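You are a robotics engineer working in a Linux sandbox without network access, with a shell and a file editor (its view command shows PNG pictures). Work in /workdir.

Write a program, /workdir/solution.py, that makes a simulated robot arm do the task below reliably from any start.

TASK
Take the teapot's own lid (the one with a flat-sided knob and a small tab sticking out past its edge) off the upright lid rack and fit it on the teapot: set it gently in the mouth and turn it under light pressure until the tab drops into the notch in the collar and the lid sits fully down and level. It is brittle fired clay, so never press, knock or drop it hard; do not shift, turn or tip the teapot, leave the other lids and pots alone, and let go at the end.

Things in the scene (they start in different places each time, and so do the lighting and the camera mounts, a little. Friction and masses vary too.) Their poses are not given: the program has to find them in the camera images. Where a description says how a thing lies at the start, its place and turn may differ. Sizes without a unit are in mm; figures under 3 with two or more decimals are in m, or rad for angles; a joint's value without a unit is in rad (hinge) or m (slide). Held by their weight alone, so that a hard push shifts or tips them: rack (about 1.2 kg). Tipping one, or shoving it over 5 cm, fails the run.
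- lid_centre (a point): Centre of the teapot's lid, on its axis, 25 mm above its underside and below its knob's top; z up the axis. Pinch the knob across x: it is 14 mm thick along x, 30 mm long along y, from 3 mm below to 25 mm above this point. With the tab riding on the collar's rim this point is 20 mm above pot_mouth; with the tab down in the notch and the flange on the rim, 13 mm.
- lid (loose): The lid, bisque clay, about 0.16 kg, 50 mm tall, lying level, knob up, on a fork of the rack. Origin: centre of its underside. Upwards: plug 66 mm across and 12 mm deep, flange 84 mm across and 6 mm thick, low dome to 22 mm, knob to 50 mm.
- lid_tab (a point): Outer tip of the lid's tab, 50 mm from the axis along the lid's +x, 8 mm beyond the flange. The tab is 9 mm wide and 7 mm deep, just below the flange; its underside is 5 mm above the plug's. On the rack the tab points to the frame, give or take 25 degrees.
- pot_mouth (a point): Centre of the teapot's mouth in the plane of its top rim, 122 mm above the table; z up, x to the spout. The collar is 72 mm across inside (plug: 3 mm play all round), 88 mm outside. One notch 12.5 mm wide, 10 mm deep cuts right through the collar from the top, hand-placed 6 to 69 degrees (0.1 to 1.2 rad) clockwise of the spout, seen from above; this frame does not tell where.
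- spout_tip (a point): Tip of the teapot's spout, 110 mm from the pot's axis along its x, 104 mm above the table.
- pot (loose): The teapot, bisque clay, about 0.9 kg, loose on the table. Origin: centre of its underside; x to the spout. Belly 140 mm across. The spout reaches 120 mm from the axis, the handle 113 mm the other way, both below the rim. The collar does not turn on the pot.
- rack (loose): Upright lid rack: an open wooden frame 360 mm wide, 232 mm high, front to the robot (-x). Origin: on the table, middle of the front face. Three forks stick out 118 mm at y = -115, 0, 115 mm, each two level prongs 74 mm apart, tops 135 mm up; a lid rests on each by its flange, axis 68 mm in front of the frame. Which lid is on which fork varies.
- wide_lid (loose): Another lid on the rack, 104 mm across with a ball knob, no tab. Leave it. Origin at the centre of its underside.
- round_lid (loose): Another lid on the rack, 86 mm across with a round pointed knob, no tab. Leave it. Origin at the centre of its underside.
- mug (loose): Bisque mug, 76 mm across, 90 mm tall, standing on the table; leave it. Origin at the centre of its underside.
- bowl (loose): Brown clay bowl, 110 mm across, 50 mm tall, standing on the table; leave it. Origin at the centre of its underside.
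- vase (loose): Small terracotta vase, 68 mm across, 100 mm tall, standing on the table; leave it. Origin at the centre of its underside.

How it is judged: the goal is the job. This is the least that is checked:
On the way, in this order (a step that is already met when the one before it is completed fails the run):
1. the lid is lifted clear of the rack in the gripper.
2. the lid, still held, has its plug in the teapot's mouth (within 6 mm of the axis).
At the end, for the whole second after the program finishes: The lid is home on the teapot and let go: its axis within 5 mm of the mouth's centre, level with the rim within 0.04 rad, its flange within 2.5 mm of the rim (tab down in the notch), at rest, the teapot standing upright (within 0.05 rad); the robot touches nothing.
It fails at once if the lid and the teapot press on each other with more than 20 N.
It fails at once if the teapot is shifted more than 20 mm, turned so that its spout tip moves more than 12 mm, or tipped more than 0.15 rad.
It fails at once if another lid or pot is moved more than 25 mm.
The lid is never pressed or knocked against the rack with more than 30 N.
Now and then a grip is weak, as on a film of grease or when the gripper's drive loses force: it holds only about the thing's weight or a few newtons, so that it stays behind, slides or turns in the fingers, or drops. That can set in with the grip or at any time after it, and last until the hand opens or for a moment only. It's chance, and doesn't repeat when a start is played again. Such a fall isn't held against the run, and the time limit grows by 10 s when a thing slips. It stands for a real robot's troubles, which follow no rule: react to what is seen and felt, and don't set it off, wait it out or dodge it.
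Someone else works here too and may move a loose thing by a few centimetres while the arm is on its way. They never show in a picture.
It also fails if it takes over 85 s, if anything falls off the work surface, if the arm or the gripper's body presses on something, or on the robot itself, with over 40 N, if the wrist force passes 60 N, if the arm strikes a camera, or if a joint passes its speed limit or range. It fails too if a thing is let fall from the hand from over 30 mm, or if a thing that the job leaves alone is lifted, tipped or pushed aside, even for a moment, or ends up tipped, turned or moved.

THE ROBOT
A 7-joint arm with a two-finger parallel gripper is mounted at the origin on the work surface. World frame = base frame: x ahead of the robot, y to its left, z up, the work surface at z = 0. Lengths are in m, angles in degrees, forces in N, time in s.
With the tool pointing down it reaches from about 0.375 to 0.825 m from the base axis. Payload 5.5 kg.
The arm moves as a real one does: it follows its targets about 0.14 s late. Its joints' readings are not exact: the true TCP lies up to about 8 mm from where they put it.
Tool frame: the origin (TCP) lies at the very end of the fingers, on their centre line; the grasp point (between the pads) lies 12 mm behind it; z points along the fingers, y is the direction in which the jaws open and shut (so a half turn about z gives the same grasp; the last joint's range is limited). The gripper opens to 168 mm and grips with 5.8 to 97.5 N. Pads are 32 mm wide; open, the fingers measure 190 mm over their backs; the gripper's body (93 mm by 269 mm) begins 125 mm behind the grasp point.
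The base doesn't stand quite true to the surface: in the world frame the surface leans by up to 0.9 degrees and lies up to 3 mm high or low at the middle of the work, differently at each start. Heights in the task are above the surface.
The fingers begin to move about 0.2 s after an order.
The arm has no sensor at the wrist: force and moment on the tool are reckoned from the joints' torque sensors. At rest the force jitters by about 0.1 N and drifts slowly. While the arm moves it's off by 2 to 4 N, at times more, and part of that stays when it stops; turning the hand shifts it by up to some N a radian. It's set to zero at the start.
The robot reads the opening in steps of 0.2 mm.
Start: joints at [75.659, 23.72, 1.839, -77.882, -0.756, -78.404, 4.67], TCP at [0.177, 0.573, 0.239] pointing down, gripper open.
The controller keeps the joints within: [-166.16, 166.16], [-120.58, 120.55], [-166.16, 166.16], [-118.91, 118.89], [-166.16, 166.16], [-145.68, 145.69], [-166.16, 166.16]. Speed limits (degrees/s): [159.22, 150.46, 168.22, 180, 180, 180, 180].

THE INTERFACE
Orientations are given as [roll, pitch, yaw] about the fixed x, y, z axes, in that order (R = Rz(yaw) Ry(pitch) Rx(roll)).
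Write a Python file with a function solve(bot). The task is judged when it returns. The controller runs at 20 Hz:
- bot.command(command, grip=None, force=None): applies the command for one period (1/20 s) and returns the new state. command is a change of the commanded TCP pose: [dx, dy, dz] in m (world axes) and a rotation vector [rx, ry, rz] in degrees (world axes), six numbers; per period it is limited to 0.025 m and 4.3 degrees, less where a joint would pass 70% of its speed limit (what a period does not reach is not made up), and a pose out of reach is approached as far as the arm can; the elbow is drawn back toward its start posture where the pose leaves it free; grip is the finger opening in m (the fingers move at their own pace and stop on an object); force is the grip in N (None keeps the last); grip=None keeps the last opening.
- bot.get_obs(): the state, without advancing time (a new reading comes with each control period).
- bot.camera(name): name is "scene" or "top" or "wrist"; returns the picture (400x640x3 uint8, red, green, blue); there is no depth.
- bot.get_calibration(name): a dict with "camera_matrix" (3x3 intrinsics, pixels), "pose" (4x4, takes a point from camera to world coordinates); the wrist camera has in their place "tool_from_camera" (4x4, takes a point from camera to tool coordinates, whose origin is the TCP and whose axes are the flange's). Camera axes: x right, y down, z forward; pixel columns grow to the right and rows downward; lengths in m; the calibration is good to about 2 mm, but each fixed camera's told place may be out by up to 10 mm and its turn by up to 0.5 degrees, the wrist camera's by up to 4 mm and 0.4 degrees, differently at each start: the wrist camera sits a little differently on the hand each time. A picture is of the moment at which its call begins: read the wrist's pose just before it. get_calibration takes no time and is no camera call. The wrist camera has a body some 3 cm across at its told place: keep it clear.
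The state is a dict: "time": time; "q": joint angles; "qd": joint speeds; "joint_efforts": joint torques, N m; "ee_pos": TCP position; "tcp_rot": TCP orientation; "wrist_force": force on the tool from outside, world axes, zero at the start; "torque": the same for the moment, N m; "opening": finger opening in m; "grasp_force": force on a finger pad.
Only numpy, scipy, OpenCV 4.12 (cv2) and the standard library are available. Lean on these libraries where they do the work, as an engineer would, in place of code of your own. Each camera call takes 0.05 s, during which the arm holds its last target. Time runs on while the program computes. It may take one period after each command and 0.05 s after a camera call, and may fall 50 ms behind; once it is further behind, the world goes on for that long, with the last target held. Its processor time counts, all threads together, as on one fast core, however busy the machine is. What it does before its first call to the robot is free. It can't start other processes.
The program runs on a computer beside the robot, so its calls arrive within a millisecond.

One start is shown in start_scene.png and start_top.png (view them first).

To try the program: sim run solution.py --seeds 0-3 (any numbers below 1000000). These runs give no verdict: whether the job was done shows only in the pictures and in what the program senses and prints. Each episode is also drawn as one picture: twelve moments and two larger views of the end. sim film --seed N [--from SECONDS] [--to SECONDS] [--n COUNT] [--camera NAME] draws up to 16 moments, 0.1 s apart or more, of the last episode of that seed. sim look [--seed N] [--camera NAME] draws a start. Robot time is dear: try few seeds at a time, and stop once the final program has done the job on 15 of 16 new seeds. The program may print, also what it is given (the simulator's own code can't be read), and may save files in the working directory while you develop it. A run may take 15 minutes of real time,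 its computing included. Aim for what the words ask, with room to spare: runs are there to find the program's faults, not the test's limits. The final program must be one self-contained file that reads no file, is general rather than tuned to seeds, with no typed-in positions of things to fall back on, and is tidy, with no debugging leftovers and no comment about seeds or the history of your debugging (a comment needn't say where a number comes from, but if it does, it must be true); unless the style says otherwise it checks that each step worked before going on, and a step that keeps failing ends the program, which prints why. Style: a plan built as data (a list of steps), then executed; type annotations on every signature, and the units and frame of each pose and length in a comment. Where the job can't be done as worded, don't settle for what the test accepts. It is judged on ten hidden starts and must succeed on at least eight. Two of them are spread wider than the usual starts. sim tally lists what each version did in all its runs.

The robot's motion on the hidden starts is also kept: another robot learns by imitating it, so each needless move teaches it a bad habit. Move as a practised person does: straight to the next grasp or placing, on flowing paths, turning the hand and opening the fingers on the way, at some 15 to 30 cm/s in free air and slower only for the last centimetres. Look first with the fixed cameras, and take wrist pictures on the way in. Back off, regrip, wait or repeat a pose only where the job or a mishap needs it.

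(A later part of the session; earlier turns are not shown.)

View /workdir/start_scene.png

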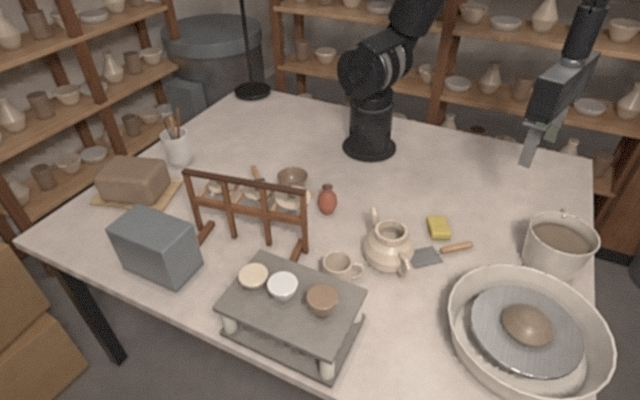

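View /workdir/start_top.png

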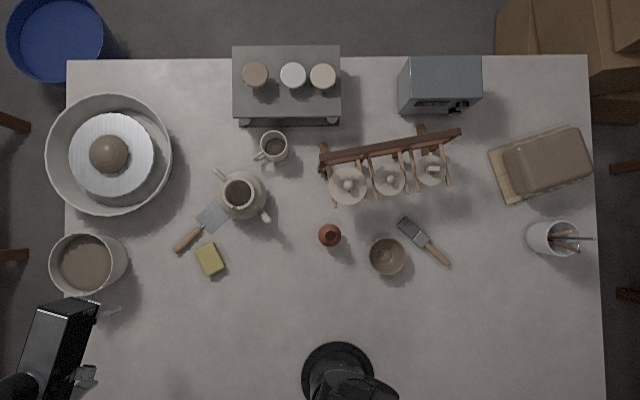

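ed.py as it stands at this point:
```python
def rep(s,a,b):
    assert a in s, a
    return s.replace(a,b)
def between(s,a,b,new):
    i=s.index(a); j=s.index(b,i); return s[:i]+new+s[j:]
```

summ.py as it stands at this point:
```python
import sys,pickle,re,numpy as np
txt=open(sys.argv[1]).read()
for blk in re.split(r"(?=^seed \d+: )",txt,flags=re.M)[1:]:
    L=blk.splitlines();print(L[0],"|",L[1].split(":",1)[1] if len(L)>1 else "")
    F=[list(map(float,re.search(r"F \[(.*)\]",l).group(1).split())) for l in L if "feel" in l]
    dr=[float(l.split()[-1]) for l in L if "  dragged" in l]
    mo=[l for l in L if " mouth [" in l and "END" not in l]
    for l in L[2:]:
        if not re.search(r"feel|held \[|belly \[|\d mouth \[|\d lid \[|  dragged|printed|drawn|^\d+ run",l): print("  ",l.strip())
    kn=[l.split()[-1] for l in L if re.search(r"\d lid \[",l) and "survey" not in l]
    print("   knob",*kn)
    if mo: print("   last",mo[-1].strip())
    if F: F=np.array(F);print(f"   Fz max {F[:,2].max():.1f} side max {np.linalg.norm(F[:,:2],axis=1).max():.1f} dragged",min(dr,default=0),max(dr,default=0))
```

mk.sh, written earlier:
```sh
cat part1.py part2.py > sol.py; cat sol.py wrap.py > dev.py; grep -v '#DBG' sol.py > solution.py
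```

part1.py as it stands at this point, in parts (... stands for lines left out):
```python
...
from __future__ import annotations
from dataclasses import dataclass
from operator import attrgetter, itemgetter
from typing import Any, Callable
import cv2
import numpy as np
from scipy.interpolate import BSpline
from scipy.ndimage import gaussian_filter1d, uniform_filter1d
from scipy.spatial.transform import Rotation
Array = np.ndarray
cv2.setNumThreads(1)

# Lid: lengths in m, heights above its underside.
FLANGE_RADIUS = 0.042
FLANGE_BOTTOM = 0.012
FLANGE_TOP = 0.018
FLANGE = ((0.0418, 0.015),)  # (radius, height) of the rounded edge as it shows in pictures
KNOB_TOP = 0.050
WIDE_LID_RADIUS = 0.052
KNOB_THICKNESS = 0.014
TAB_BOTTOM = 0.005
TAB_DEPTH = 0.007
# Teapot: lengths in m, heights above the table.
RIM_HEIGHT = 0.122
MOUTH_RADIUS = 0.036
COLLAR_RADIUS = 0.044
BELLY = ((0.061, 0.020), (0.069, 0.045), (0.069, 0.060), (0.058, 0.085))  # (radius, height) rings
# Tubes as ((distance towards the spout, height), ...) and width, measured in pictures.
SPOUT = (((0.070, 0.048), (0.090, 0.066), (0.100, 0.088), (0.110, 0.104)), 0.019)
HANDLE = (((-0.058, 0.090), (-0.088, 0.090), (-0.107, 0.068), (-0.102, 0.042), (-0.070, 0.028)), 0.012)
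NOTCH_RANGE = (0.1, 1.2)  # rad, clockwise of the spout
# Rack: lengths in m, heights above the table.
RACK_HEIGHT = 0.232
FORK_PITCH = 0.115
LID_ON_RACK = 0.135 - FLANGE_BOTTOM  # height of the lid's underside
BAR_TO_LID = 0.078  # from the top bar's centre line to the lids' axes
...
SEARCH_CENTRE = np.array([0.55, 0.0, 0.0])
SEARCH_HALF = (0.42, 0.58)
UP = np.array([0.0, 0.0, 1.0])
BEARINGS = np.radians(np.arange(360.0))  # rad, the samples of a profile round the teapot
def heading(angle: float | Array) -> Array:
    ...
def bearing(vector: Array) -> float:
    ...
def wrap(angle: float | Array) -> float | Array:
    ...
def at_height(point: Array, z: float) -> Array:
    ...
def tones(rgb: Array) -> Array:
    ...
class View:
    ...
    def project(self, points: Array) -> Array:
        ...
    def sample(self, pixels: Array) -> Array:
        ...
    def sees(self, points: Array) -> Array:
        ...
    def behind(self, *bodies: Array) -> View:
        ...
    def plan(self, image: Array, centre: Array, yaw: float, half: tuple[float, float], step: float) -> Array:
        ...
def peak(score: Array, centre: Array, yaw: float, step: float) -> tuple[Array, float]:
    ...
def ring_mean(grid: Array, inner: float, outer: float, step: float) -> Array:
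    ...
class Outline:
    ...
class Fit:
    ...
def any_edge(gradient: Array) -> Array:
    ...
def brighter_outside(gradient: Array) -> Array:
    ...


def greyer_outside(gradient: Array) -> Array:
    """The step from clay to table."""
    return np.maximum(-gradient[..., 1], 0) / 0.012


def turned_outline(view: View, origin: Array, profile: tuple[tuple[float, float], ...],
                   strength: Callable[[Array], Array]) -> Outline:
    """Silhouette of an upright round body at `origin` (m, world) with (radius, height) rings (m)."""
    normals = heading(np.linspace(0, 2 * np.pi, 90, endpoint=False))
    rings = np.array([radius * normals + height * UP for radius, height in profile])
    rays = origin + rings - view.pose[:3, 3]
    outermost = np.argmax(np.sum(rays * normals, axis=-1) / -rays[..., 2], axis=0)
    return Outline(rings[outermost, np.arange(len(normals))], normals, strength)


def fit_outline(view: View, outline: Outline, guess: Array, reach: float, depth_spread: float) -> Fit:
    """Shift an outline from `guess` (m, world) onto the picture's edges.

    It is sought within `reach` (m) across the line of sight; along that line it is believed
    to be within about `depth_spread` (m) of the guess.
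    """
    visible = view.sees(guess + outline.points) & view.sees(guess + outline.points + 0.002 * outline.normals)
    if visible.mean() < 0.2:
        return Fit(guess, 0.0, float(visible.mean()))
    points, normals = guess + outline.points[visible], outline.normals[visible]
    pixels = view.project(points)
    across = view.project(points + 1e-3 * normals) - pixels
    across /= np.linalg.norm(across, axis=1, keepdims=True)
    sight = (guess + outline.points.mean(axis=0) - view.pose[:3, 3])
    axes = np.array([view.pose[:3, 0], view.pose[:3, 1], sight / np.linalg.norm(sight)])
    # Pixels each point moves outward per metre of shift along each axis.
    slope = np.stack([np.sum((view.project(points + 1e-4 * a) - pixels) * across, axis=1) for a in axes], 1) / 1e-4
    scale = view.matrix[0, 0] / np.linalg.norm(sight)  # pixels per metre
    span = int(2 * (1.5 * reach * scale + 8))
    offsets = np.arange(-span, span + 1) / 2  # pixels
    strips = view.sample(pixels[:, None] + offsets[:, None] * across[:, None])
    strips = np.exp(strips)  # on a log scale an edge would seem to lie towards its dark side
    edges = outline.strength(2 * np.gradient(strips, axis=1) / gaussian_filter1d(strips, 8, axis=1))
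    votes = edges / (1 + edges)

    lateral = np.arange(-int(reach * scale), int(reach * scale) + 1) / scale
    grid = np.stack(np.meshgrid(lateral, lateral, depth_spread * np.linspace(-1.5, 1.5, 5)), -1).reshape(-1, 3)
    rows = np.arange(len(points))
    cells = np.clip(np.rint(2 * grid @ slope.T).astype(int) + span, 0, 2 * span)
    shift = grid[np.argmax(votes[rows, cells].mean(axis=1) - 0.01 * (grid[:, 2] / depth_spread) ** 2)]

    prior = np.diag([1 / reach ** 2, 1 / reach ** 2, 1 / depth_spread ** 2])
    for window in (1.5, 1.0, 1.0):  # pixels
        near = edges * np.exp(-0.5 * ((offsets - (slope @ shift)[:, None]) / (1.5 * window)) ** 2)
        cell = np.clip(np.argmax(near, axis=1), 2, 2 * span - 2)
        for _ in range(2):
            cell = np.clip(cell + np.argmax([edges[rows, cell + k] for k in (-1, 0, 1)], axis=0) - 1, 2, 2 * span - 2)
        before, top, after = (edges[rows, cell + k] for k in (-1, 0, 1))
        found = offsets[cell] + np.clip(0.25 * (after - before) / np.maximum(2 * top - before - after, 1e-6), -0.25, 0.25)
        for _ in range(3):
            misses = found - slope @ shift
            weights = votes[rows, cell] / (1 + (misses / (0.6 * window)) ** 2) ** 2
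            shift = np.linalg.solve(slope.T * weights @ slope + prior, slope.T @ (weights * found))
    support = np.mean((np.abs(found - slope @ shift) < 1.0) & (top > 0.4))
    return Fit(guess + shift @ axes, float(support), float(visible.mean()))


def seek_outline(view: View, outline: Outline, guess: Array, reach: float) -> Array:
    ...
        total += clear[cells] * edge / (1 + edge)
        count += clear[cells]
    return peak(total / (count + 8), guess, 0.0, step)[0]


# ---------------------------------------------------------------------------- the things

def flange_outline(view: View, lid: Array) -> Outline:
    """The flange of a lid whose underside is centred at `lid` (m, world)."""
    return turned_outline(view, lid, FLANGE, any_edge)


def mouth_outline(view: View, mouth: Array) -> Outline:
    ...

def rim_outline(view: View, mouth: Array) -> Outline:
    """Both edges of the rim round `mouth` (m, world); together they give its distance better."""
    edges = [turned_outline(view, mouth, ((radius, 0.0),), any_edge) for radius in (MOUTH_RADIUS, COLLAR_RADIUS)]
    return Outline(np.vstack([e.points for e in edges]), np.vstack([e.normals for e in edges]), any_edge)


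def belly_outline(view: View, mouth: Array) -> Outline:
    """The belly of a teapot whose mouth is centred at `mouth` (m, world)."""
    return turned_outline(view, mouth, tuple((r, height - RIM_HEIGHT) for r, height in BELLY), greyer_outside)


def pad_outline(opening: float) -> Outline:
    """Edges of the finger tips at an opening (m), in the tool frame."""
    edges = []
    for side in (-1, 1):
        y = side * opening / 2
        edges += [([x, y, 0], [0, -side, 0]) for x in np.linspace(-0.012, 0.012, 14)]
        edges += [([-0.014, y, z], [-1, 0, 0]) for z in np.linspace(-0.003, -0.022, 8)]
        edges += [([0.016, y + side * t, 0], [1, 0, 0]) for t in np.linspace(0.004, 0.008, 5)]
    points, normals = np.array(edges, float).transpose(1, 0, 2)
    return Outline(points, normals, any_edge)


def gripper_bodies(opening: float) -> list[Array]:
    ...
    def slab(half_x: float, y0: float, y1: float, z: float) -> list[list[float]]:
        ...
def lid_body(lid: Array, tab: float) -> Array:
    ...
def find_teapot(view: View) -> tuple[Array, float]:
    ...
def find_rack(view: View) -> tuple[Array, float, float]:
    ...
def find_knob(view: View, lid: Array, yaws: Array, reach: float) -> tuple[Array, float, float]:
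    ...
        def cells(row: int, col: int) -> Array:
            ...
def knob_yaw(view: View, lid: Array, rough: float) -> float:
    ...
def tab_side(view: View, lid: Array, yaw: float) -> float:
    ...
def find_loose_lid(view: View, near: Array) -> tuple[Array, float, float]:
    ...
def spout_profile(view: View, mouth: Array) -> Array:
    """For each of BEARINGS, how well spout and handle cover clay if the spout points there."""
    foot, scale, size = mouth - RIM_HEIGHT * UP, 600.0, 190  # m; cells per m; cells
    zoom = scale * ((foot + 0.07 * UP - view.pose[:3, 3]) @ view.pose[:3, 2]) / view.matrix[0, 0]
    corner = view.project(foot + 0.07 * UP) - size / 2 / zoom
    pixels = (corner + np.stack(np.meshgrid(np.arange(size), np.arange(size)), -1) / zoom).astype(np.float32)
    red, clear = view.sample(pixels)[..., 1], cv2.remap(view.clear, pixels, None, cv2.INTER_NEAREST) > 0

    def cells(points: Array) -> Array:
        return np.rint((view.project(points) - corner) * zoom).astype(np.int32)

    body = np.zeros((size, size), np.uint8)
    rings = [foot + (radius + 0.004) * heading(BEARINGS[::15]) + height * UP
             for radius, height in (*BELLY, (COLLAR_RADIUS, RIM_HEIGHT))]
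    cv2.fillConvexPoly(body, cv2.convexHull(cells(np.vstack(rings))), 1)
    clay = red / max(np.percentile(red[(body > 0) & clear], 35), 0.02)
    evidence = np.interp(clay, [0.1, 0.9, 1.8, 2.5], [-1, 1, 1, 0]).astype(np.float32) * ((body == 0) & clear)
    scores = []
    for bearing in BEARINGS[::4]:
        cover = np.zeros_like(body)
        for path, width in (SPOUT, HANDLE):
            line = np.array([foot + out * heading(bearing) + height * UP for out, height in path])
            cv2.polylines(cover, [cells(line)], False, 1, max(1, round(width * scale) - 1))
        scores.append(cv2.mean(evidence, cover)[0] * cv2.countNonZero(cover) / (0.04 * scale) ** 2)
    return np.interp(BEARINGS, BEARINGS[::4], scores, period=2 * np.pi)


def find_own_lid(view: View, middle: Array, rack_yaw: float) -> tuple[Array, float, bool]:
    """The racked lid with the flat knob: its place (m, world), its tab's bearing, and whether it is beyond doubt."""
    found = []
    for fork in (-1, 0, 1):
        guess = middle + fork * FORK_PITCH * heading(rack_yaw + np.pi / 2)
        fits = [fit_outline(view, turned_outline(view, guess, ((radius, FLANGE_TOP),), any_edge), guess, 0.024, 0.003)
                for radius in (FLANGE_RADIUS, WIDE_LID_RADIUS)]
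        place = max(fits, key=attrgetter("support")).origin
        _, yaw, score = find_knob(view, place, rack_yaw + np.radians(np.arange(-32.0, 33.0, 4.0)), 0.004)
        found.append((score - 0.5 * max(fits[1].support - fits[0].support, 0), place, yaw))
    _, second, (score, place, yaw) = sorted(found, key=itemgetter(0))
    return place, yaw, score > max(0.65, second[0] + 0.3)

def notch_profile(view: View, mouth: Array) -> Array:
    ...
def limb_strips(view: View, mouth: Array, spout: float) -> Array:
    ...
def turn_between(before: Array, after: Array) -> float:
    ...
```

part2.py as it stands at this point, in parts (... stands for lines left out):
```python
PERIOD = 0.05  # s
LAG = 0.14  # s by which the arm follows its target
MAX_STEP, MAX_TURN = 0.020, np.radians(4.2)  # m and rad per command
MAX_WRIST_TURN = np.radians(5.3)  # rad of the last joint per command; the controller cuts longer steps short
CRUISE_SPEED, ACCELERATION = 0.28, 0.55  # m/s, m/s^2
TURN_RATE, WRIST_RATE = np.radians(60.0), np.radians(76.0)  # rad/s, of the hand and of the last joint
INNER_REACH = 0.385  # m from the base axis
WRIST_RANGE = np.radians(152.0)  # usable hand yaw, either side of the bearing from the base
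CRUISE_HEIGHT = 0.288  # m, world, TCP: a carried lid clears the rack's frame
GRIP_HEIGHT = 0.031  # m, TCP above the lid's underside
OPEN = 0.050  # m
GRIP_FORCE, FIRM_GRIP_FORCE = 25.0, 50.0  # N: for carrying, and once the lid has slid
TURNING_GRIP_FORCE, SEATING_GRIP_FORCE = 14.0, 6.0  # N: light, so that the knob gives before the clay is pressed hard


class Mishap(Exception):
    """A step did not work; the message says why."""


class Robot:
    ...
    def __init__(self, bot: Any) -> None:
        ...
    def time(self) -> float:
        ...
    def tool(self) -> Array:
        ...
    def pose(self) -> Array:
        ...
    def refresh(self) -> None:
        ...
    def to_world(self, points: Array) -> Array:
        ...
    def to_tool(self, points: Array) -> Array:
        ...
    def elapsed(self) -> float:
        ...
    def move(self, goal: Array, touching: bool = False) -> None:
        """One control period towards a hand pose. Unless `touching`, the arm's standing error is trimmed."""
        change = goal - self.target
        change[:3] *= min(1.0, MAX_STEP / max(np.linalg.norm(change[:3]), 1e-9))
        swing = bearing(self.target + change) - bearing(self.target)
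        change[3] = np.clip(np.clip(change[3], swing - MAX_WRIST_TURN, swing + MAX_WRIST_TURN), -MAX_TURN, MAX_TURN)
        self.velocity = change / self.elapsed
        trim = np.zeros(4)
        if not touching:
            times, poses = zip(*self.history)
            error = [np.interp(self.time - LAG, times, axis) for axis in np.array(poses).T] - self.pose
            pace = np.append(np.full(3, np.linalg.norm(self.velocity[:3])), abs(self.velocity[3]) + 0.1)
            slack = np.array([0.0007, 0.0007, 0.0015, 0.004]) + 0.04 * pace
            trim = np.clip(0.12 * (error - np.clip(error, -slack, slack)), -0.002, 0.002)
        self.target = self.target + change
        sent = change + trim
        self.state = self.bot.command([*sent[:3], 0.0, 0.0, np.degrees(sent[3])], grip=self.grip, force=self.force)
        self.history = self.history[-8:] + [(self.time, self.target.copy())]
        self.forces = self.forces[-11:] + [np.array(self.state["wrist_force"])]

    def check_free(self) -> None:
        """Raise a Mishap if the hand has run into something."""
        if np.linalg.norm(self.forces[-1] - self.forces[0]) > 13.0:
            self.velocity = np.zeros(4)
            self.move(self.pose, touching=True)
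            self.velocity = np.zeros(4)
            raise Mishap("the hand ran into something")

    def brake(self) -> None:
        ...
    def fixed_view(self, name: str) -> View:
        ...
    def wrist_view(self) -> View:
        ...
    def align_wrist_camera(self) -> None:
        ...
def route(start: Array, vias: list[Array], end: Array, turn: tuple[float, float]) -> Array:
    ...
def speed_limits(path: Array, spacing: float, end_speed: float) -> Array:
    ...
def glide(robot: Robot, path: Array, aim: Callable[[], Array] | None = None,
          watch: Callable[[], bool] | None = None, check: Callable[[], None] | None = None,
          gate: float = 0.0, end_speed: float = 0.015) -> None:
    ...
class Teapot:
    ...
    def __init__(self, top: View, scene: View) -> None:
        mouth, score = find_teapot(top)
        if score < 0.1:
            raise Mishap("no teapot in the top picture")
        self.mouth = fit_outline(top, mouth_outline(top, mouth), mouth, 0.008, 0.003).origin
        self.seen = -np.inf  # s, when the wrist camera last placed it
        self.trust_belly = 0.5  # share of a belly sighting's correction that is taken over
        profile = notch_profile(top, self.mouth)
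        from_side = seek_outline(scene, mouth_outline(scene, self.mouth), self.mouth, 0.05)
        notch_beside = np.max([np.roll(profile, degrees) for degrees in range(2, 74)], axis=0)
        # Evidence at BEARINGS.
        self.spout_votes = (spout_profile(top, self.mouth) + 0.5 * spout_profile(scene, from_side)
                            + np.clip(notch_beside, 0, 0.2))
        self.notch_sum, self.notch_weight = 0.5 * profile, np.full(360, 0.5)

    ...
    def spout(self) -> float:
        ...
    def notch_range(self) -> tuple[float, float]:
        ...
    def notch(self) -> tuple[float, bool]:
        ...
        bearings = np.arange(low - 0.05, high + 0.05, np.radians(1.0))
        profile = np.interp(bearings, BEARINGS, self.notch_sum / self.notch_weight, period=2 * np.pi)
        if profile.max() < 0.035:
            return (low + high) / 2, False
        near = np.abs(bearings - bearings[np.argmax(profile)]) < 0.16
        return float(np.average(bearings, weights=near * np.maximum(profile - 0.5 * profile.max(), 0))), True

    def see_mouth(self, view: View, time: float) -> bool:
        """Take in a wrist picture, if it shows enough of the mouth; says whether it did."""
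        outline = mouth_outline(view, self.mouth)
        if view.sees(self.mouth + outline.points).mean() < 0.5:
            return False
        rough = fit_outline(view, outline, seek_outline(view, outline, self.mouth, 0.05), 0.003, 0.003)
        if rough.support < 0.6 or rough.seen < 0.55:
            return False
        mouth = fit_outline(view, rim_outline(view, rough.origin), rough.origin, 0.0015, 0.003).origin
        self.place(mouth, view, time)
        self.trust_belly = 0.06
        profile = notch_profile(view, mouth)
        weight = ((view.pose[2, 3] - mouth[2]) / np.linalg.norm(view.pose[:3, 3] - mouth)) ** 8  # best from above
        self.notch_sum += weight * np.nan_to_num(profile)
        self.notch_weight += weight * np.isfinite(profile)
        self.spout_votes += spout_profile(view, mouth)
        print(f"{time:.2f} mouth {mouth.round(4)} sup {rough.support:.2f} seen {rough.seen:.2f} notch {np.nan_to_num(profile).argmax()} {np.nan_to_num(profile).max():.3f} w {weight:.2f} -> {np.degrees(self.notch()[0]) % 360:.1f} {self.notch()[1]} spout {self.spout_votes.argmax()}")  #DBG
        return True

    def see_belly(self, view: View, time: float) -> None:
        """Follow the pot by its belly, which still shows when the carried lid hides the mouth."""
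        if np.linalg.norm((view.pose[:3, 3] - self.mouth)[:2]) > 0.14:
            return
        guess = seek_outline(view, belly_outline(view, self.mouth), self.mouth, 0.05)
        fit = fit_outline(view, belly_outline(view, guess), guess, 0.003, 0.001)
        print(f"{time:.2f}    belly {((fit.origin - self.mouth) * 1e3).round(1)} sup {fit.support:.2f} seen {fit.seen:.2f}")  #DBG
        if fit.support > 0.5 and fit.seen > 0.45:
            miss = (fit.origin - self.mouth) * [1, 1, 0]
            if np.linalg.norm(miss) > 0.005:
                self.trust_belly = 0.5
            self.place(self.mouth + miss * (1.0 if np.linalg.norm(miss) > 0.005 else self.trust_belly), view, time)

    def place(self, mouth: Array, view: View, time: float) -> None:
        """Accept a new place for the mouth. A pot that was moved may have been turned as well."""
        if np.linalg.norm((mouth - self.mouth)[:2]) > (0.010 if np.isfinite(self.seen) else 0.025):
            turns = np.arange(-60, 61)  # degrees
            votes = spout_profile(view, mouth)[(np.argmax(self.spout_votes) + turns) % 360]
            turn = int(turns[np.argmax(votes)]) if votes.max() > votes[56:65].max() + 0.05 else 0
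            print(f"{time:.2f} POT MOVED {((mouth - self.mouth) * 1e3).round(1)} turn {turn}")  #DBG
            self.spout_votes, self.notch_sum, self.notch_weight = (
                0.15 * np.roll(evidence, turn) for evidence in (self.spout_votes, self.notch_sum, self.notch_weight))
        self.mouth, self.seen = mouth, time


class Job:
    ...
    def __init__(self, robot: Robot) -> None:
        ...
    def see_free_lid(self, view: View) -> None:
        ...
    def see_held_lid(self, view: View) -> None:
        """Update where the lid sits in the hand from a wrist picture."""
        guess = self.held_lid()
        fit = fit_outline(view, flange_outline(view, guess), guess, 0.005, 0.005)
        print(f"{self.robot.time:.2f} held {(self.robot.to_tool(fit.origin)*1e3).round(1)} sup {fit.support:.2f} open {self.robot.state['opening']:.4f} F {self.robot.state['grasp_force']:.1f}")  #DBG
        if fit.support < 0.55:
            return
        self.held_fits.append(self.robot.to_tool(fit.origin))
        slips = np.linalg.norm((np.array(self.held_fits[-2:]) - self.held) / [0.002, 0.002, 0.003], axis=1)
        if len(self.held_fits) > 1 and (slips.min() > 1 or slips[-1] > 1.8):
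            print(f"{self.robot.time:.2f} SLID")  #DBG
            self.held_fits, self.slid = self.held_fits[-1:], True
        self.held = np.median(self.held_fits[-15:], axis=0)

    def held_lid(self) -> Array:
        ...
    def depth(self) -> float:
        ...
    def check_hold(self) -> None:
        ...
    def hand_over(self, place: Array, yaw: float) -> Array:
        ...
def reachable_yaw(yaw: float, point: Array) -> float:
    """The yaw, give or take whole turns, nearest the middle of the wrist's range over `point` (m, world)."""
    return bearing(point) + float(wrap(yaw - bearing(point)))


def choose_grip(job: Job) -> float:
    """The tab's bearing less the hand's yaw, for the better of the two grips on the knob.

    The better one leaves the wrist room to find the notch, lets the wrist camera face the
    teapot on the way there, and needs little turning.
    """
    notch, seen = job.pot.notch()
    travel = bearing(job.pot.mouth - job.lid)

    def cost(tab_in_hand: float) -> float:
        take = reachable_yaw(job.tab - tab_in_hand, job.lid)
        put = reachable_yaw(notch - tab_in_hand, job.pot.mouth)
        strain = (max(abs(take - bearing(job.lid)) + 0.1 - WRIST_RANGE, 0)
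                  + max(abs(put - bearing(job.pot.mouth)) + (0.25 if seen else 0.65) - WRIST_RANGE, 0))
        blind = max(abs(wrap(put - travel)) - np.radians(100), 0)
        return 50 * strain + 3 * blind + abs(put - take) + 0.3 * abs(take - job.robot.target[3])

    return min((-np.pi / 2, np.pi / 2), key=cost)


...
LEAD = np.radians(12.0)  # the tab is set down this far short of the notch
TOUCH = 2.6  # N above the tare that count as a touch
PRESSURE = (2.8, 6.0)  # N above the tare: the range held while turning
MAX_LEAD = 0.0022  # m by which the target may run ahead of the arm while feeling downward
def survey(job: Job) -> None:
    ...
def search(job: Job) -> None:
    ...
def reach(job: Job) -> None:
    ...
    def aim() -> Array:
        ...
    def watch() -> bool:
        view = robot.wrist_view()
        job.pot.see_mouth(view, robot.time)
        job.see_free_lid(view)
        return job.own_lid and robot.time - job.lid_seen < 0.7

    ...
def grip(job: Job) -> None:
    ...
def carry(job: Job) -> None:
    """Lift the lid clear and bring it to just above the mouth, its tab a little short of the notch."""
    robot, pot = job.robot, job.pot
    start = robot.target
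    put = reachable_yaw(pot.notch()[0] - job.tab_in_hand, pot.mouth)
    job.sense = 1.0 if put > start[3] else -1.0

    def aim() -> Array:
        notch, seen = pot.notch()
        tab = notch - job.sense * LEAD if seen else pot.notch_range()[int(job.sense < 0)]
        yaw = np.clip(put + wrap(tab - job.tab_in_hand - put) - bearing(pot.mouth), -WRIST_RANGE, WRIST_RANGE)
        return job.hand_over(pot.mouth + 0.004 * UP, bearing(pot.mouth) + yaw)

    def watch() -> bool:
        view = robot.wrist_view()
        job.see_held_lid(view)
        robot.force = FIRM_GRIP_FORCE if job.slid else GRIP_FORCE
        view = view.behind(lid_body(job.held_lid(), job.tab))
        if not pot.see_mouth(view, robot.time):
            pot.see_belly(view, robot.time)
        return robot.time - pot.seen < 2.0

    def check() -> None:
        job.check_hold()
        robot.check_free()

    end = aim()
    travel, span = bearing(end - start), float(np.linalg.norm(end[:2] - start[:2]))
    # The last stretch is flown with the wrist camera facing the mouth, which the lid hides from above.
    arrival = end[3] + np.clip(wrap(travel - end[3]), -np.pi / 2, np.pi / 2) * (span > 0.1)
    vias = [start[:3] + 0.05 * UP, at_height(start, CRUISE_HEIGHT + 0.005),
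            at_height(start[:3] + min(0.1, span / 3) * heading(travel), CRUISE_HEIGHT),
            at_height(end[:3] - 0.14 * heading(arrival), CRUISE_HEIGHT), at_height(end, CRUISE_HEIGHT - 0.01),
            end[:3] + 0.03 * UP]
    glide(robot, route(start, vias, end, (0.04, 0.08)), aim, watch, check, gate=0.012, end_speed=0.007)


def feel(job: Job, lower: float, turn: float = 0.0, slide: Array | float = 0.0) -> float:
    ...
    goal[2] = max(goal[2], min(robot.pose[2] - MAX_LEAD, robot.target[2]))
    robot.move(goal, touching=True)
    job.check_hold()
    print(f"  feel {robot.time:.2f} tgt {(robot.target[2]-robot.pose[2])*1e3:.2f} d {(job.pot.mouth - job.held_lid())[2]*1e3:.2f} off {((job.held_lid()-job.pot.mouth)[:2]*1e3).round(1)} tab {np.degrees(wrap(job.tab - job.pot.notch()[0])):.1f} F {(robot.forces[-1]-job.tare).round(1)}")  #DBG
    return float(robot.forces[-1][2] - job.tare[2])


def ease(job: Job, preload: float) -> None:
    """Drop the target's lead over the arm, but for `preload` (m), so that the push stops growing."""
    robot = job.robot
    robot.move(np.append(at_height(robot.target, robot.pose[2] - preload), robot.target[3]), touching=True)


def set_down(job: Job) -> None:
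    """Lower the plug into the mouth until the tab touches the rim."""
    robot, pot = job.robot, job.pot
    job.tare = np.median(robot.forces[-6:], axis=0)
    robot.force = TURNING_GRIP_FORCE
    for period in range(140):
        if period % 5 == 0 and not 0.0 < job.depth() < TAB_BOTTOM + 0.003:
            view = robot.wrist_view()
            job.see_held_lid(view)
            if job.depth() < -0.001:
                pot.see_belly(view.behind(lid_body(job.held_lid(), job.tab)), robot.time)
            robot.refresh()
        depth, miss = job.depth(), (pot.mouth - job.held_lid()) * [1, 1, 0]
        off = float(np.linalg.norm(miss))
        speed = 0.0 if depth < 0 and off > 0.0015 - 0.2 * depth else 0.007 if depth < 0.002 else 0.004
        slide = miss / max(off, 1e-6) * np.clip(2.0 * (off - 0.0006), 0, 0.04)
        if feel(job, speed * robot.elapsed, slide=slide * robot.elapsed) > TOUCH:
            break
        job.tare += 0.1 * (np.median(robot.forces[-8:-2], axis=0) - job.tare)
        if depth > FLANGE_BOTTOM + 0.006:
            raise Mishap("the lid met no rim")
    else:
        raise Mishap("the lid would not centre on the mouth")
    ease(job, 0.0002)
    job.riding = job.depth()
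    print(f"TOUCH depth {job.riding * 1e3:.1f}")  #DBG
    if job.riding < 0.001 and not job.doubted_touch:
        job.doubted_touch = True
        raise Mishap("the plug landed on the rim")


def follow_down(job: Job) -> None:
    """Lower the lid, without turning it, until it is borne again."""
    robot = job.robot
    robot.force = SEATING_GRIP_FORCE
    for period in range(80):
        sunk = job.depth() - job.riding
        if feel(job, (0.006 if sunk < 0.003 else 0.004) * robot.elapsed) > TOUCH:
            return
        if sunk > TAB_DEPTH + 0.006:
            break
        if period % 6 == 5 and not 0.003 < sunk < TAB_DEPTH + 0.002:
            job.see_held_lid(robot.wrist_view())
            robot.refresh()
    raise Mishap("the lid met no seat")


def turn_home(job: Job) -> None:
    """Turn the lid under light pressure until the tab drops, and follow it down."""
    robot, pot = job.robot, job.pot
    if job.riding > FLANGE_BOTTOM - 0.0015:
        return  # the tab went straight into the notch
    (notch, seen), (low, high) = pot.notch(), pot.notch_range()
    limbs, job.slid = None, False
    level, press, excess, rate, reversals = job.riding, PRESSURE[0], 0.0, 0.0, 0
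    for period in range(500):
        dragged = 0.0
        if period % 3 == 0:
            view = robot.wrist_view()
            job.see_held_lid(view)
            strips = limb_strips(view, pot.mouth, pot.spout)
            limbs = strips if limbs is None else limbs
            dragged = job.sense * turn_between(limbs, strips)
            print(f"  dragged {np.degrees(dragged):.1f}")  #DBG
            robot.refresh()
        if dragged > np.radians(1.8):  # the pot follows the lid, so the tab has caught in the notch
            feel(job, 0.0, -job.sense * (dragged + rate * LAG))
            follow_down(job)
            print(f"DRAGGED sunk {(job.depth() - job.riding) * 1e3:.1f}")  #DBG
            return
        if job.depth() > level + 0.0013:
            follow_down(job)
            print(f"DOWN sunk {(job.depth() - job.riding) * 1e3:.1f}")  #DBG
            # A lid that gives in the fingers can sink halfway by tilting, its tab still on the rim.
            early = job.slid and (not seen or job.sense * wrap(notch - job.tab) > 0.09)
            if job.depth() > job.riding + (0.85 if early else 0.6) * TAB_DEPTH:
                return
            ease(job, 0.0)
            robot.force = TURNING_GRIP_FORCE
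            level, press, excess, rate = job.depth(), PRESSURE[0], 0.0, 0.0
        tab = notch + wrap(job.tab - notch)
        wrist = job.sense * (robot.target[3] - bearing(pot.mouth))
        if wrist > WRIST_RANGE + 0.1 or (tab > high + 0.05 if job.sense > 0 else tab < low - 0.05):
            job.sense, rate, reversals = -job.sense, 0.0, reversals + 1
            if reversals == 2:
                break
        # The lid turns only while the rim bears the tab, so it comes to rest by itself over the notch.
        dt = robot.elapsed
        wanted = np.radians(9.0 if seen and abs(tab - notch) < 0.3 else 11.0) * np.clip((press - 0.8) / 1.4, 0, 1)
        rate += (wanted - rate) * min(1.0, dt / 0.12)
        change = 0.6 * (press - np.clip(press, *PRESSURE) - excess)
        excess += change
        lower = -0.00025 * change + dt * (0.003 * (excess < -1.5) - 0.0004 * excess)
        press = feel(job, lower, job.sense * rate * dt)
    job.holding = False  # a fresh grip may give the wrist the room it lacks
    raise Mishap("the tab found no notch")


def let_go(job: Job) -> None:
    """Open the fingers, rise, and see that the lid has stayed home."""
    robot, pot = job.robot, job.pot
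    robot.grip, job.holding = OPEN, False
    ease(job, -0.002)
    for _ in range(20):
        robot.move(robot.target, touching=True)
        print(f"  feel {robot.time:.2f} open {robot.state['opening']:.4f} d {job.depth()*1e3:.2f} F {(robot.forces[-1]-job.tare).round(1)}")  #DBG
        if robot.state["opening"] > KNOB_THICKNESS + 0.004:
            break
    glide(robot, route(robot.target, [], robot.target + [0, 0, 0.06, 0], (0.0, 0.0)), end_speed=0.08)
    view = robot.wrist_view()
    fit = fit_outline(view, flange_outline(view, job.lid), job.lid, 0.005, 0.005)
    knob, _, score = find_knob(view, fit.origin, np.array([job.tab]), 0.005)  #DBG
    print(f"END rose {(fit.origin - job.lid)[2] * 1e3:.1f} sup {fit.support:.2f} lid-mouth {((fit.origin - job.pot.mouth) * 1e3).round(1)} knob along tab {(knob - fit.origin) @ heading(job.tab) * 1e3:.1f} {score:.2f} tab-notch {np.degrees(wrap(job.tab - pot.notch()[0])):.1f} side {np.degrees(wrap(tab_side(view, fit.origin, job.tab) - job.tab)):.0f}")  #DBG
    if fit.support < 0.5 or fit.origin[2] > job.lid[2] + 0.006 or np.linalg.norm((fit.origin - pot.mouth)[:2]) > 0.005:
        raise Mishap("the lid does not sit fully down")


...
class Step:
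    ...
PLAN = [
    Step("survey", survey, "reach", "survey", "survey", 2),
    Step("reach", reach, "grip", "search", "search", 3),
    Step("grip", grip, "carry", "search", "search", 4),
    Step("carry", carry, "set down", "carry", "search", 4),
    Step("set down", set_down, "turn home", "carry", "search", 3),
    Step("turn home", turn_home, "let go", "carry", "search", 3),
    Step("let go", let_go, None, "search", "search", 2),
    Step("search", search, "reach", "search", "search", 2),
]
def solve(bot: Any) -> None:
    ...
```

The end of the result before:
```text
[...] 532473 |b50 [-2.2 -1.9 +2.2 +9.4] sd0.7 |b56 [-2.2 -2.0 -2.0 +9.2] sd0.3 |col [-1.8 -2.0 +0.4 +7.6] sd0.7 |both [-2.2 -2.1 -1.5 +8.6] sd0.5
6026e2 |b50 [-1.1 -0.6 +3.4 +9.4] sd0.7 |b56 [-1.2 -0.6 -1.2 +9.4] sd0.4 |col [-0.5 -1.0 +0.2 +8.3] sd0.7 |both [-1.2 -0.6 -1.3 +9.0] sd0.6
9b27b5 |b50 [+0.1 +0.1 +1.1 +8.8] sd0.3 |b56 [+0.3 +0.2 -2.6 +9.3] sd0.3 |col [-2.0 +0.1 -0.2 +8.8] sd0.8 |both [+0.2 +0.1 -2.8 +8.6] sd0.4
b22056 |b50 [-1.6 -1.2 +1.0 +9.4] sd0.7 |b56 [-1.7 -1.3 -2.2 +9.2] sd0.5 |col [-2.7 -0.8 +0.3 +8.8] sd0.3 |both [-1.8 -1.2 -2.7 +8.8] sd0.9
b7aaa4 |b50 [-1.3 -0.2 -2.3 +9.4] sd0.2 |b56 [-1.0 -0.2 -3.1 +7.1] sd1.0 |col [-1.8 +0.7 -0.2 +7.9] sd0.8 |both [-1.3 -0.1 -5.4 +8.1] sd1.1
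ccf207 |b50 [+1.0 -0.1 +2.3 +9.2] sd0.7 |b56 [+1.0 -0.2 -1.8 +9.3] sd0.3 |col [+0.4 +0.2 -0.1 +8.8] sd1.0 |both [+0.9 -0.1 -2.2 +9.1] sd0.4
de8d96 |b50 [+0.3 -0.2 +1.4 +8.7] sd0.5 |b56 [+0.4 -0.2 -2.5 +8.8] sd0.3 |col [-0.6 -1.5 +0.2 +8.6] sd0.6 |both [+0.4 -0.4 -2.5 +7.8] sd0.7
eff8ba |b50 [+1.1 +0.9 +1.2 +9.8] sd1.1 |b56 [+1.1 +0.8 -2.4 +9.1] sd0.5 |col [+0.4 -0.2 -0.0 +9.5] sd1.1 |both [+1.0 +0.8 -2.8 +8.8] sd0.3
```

```bash
cd /workdir; python3 - <<'E'
from ed import *
s=open("part1.py").read()
s=between(s,"def belly_outline","def pad_outline",'''def belly_outline(view: View, mouth: Array, strength: Callable[[Array], Array]) -> Outline:
    """The widest ring of a teapot whose mouth is centred at `mouth` (m, world)."""
    return ring_outline(BELLY_RADIUS, BELLY_HEIGHT - RIM_HEIGHT, strength)


''')
# every outline is a level ring
s=between(s,"def turned_outline","def fit_outline",'''def ring(radius: float, height: float, strength: Callable[[Array], Array] = any_edge) -> Outline:
    """A level circle `height` (m) above its origin, of a radius (m)."""
    normals = heading(BEARINGS[::4])
    return Outline(radius * normals + height * UP, normals, strength)


def joined(*outlines: Outline) -> Outline:
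    """Several outlines with a common origin as one."""
    return Outline(np.vstack([o.points for o in outlines]), np.vstack([o.normals for o in outlines]), any_edge)


''')
s=between(s,"def flange_outline","def pad_outline",'''FLANGE = ring(0.0418, 0.015)  # from the lid's underside: the rounded edge as it shows in pictures
MOUTH = ring(MOUTH_RADIUS, 0.0, brighter_outside)  # these four from the mouth's centre
RIM = joined(MOUTH, ring(COLLAR_RADIUS, 0.0))
BELLY = ring(BELLY_RADIUS, BELLY_HEIGHT - RIM_HEIGHT, greyer_outside)
BELLY_AND_COLLAR = joined(BELLY, ring(COLLAR_RADIUS, 0.0))


''')
s=between(s,"FLANGE = ((","KNOB_TOP","")
s=between(s,"BELLY_RADIUS = 0.070" if "BELLY_RADIUS = 0.070" in s else "BELLY = ((","# Tubes",'''BELLY_RADIUS, BELLY_HEIGHT = 0.0696, 0.053  # the widest ring, measured in pictures
''')
s=rep(s,"(*BELLY, (COLLAR_RADIUS, RIM_HEIGHT))","((0.061, 0.020), (BELLY_RADIUS, BELLY_HEIGHT), (0.060, 0.082), (COLLAR_RADIUS, RIM_HEIGHT))")
s=rep(s,"turned_outline(view, guess, ((radius, FLANGE_TOP),), any_edge)","ring(radius, FLANGE_TOP)")
import re
def simp(s):
    s=re.sub(r"flange_outline\(view, [\w.]+\)","FLANGE",s)
    s=re.sub(r"mouth_outline\(\w+, [\w.]+\)","MOUTH",s)
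    return s
s=simp(s)
open("part1.py","w").write(s)

s=simp(open("part2.py").read())
s=rep(s,'''        outline = FLANGE
        if view.sees(self.lid + outline.points).mean() < 0.45:
            return
        guess = seek_outline(view, outline, self.lid, 0.05)
        fit = fit_outline(view, FLANGE, guess, 0.003, 0.005)''','''        if view.sees(self.lid + FLANGE.points).mean() < 0.45:
            return
        fit = fit_outline(view, FLANGE, seek_outline(view, FLANGE, self.lid, 0.05), 0.003, 0.005)''')
s=rep(s,"        self.trust_belly = 0.5  # share of a belly sighting's correction that is taken over\n","        self.doubt = np.array([0.012, 0.012, 0.005])  # m, standard deviation of the mouth's place\n        self.seen_from = np.zeros(3)  # m, world: where that camera then was\n")
s=between(s,"    def see_mouth","        profile = notch_profile(view, mouth)",'''    def notch_is_plain(self) -> bool:
        """Whether the notch has shown so clearly that another look is not worth a detour."""
        cell = round(np.degrees(self.notch()[0])) % 360
        return bool(self.notch()[1] and self.notch_sum[cell] > 0.08)

    def see_mouth(self, view: View, robot: Robot) -> bool:
        """Take in a wrist picture, if it shows enough of the mouth; says whether it did."""
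        if view.sees(self.mouth + MOUTH.points).mean() < 0.5:
            return False
        rough = fit_outline(view, MOUTH, seek_outline(view, MOUTH, self.mouth, 0.05), 0.003, 0.003)
        if rough.support < 0.6 or rough.seen < 0.55:
            return False
        mouth = fit_outline(view, RIM, rough.origin, 0.0015, 0.003).origin
        self.place(mouth, np.array([0.0007, 0.0007, 0.003]), view, robot)
''')
s=rep(s,'print(f"{time:.2f} mouth','print(f"{robot.time:.2f} mouth')
s=between(s,"    def see_belly","            turns = np.arange",'''    def see_belly(self, view: View, robot: Robot) -> None:
        """Follow the pot by its belly, which still shows when the carried lid hides the mouth."""
        if np.linalg.norm((view.pose[:3, 3] - self.mouth)[:2]) > 0.14:
            return
        guess = seek_outline(view, BELLY, self.mouth, 0.05)
        guess = self.mouth if np.linalg.norm(guess - self.mouth) < 0.004 else guess
        fit = fit_outline(view, BELLY_AND_COLLAR, guess, 0.004, 0.004)
        print(f"{robot.time:.2f}    belly {((fit.origin - self.mouth) * 1e3).round(1)} sup {fit.support:.2f} seen {fit.seen:.2f} doubt {(self.doubt*1e3).round(1)}")  #DBG
        if fit.support > 0.6 and view.sees(fit.origin + BELLY.points).mean() > 0.45:
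            self.place(fit.origin, np.array([0.0016, 0.0016, 0.001]), view, robot)

    def place(self, mouth: Array, noise: Array, view: View, robot: Robot) -> None:
        """Blend in a sighting of the mouth whose standard deviation, at rest, is `noise` (m).

        Movement blurs a picture, and the arm's own error changes as it travels. A pot that
        someone has moved may have been turned as well.
        """
        camera = view.pose[:3, 3]
        noise = noise + robot.speed_over(mouth) * np.array([0.008, 0.008, 0.016])
        self.doubt = np.hypot(self.doubt, 0.006 * np.linalg.norm(camera - self.seen_from))
        shift = float(np.linalg.norm((mouth - self.mouth)[:2]))
        if shift > 0.003 + 2 * np.hypot(self.doubt[0], noise[0]):
            self.doubt[:2] = shift
''')
s=rep(s,'print(f"{time:.2f} POT','print(f"{robot.time:.2f} POT')
s=rep(s,"        self.mouth, self.seen = mouth, time\n",'''        gain = self.doubt ** 2 / (self.doubt ** 2 + noise ** 2)
        self.mouth, self.doubt = self.mouth + gain * (mouth - self.mouth), self.doubt * np.sqrt(1 - gain)
        self.seen, self.seen_from = robot.time, camera
''')
s=s.replace("see_mouth(view, robot.time)","see_mouth(view, robot)").replace("see_belly(view, robot.time)","see_belly(view, robot)").replace("job.tab)), robot.time)","job.tab)), robot)")
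s=rep(s,"    def check_free",'''    def speed_over(self, point: Array) -> float:
        """Speed (m/s) at which a point (m, world) lately moved as seen from the hand."""
        (then, old), (now, new) = self.history[-min(5, len(self.history))], self.history[-1]
        rate = (new - old) / max(now - then, PERIOD)
        return float(np.linalg.norm(rate[:3] + np.cross(rate[3] * UP, point - new[:3])))

    def check_free''')
s=rep(s,"[0.0007, 0.0007, 0.0015, 0.004]","[0.0007, 0.0007, 0.0008, 0.004]")
s=rep(s,"np.median(self.held_fits[-15:], axis=0)","np.median(self.held_fits, axis=0)")
s=rep(s,"= 14.0, 6.0","= 8.0, 6.0")
s=rep(s,'''    """Drop the target's lead over the arm, but for `preload` (m), so that the push stops growing."""
    robot = job.robot
    robot.move(np.append(at_height(robot.target, robot.pose[2] - preload), robot.target[3]), touching=True)''','''    """Take back the target's lead over the sinking arm, and `rise` (m) more, so that the push stops growing."""
    robot = job.robot
    height = max(robot.pose[2] - 0.0004, robot.target[2] + 0.0005) + rise
    robot.move(np.append(at_height(robot.target, height), robot.target[3]), touching=True)''')
s=rep(s,"preload: float","rise: float = 0.0").__str__()
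s=s.replace("ease(job, 0.0002)","ease(job)").replace("ease(job, 0.0)","ease(job)").replace("ease(job, -0.002)","ease(job, 0.0028)")
s=rep(s,"(0.006 if sunk < 0.003 else 0.004)","(0.006 if sunk < 0.003 else 0.003)")
s=rep(s,"if job.riding < 0.001 and","if job.riding < 0.002 and")
s=rep(s,"lets the wrist camera face the\n    teapot on the way there, and needs little turning.","needs little turning and, if the\n    notch has yet to be seen well, lets the wrist camera face the teapot on the way there.")
s=rep(s,"        return 50 * strain + 3 * blind","        return 50 * strain + (0.5 if job.pot.notch_is_plain() else 3.0) * blind")
s=between(s,"    # The last stretch is flown","    glide(robot, route(start, vias, end, (0.04",'''    # The lid hides the mouth from above, so for a look at it the wrist camera has to arrive facing it.
    if span < 0.1:
        approach = 0.14 * heading(end[3])
    elif pot.notch_is_plain():
        approach = min(0.14, span / 3) * heading(travel)
    else:
        approach = 0.16 * heading(end[3] + np.clip(wrap(travel - end[3]), -1.2, 1.2))
    vias = [start[:3] + 0.05 * UP, at_height(start, CRUISE_HEIGHT + 0.005),
            at_height(start[:3] + min(0.1, span / 3) * heading(travel), CRUISE_HEIGHT),
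            at_height(end[:3] - approach, CRUISE_HEIGHT), at_height(end, CRUISE_HEIGHT - 0.01), end[:3] + 0.03 * UP]
''')
s=rep(s,"return robot.time - pot.seen < 2.0","return robot.time - pot.seen < 0.7")
s=rep(s,"job.hand_over(pot.mouth + 0.004 * UP","job.hand_over(pot.mouth + 0.003 * UP")
open("part2.py","w").write(s)
E
sh mk.sh; grep -n "_outline(view, [a-z]*)" sol.py; sim run dev.py --seeds 11,14,15,16,17,18 > out.txt; python3 summ.py out.txt
```

```text
seed 11: ran (15.32 s, 0.07 s of it while the program computed) |  {'wrist_N': 3.75, 'joint_speed': 0.48}
   LOG eff8ba
   survey [0.4939 0.2232 0.1212] spout 208 notch 171.31459294576686 True lid [ 0.6575 -0.0931  0.1225] -48.00000000000001 mount [ 0.071  -0.0269 -0.2381]
   TOUCH depth 4.9
   DOWN sunk 6.1
   END rose 0.0 sup 1.00 lid-mouth [  0.7   0.8 -11. ] knob along tab 0.0 0.16 tab-notch 2.5 side 0
   The lid is home after 14.0 s.
   knob 0.77 0.51 0.80 0.75 0.75 0.67 0.68
   last 6.17 mouth [0.5104 0.2306 0.1177] sup 0.77 seen 0.72 notch 24 0.045 w 0.15 -> 175.0 True spout 208
   Fz max 4.3 side max 3.3 dragged -0.0 -0.0
seed 14: ran (15.93 s, 0.08 s of it while the program computed) |  {'wrist_N': 6.58, 'joint_speed': 0.3}
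   LOG 2a1738
   survey [0.5966 0.1582 0.1208] spout 140 notch 105.74336443544986 True lid [ 0.5117 -0.2767  0.1226] 23.0 mount [ 0.0697 -0.0257 -0.2367]
   TOUCH depth 5.7
   DOWN sunk 1.5
   DOWN sunk 2.9
   DRAGGED sunk 3.1
   END rose -1.6 sup 0.86 lid-mouth [ -0.9  -0.1 -10.5] knob along tab -1.0 -0.06 tab-notch 0.7 side 0
   The lid is home after 14.6 s.
   knob 0.88 0.92 0.93 0.78 0.55 0.70 0.79 0.81
   last 7.73 mouth [0.6035 0.1553 0.1241] sup 0.92 seen 0.68 notch 105 0.348 w 0.88 -> 105.4 True spout 140
   Fz max 7.4 side max 2.8 dragged 0.0 2.5
seed 15: ran (11.99 s, 0.09 s of it while the program computed) |  {'wrist_N': 29.4, 'joint_speed': 0.49}
   LOG d5c557
   survey [0.5496 0.2933 0.1213] spout 240 notch 204.67510063040575 True lid [ 0.5435 -0.3377  0.1232] -14.0 mount [ 0.0703 -0.0211 -0.2344]
   10.4 s, carry: the hand ran into something
   10.5 s, carry: the hand ran into something
   10.6 s, carry: the hand ran into something
   10.7 s, carry: the hand ran into something
   Giving up: 'carry' failed 4 times.
   knob 0.69 0.51 0.17 0.42 0.44 0.41
   last 8.59 mouth [0.5571 0.302  0.1199] sup 0.68 seen 0.70 notch 63 0.021 w 0.46 -> 204.4 True spout 240
seed 16: ran (16.4 s, 0.1 s of it while the program computed) |  {'wrist_N': 4.89, 'joint_speed': 0.32}
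   LOG 4a0eb3
   survey [0.5306 0.2139 0.1213] spout 184 notch 138.19172077444617 True lid [ 0.4658 -0.2653  0.1229] 15.000000000000002 mount [ 0.0705 -0.0246 -0.2348]
   TOUCH depth 5.4
   DOWN sunk 7.4
   END rose -0.8 sup 1.00 lid-mouth [  1.4   0.6 -13.6] knob along tab 0.0 0.45 tab-notch 2.0 side 0
   The lid is home after 15.1 s.
   knob 0.68 0.78 0.85 0.89 0.90 0.90 0.89 0.92
   last 7.85 mouth [0.5409 0.2258 0.1249] sup 0.82 seen 0.82 notch 137 0.360 w 0.95 -> 136.9 True spout 188
   Fz max 6.9 side max 2.9 dragged 0.0 0.0
seed 17: ran (14.35 s, 0.05 s of it while the program computed) |  {'wrist_N': 4.39, 'joint_speed': 0.51}
   LOG 790729
   survey [0.3907 0.14   0.1209] spout 300 notch 261.2960588412365 True lid [ 0.5343 -0.0529  0.1229] 4.0 mount [ 0.0657 -0.0247 -0.2348]
   TOUCH depth 6.1
   DOWN sunk 5.4
   END rose 2.6 sup 0.86 lid-mouth [-0.4  0.8 -8.9] knob along tab -2.0 -0.02 tab-notch 2.6 side -180
   The lid is home after 13.0 s.
   knob 0.95 0.92 0.90 0.93
   last 6.70 mouth [0.4043 0.1358 0.1239] sup 1.00 seen 0.59 notch 121 0.013 w 0.83 -> 260.7 True spout 300
   Fz max 6.1 side max 2.9 dragged -0.0 -0.0
seed 18: ran (19.57 s, 0.07 s of it while the program computed) |  {'wrist_N': 5.25, 'joint_speed': 0.36}
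   LOG 7ebf70
   survey [0.4609 0.18   0.1207] spout 256 notch 198.74314179382853 True lid [0.5326 0.0064 0.1234] 3.0000000000000004 mount [ 0.0702 -0.0256 -0.2343]
   TOUCH depth 1.3
   10.8 s, set down: the plug landed on the rim
   TOUCH depth 1.8
   DOWN sunk 5.0
   END rose -0.4 sup 0.79 lid-mouth [ 0.7  0.4 -7.2] knob along tab 2.0 0.85 tab-notch -1.3 side 0
   The lid is home after 18.2 s.
   knob 0.87 0.84 0.85 0.82 0.46 -0.13 0.14 0.52
   last 13.12 mouth [0.4626 0.1814 0.1221] sup 0.64 seen 0.74 notch 224 0.112 w 0.97 -> 225.6 True spout 252
   Fz max 7.5 side max 2.9 dragged 0.0 0.0
```

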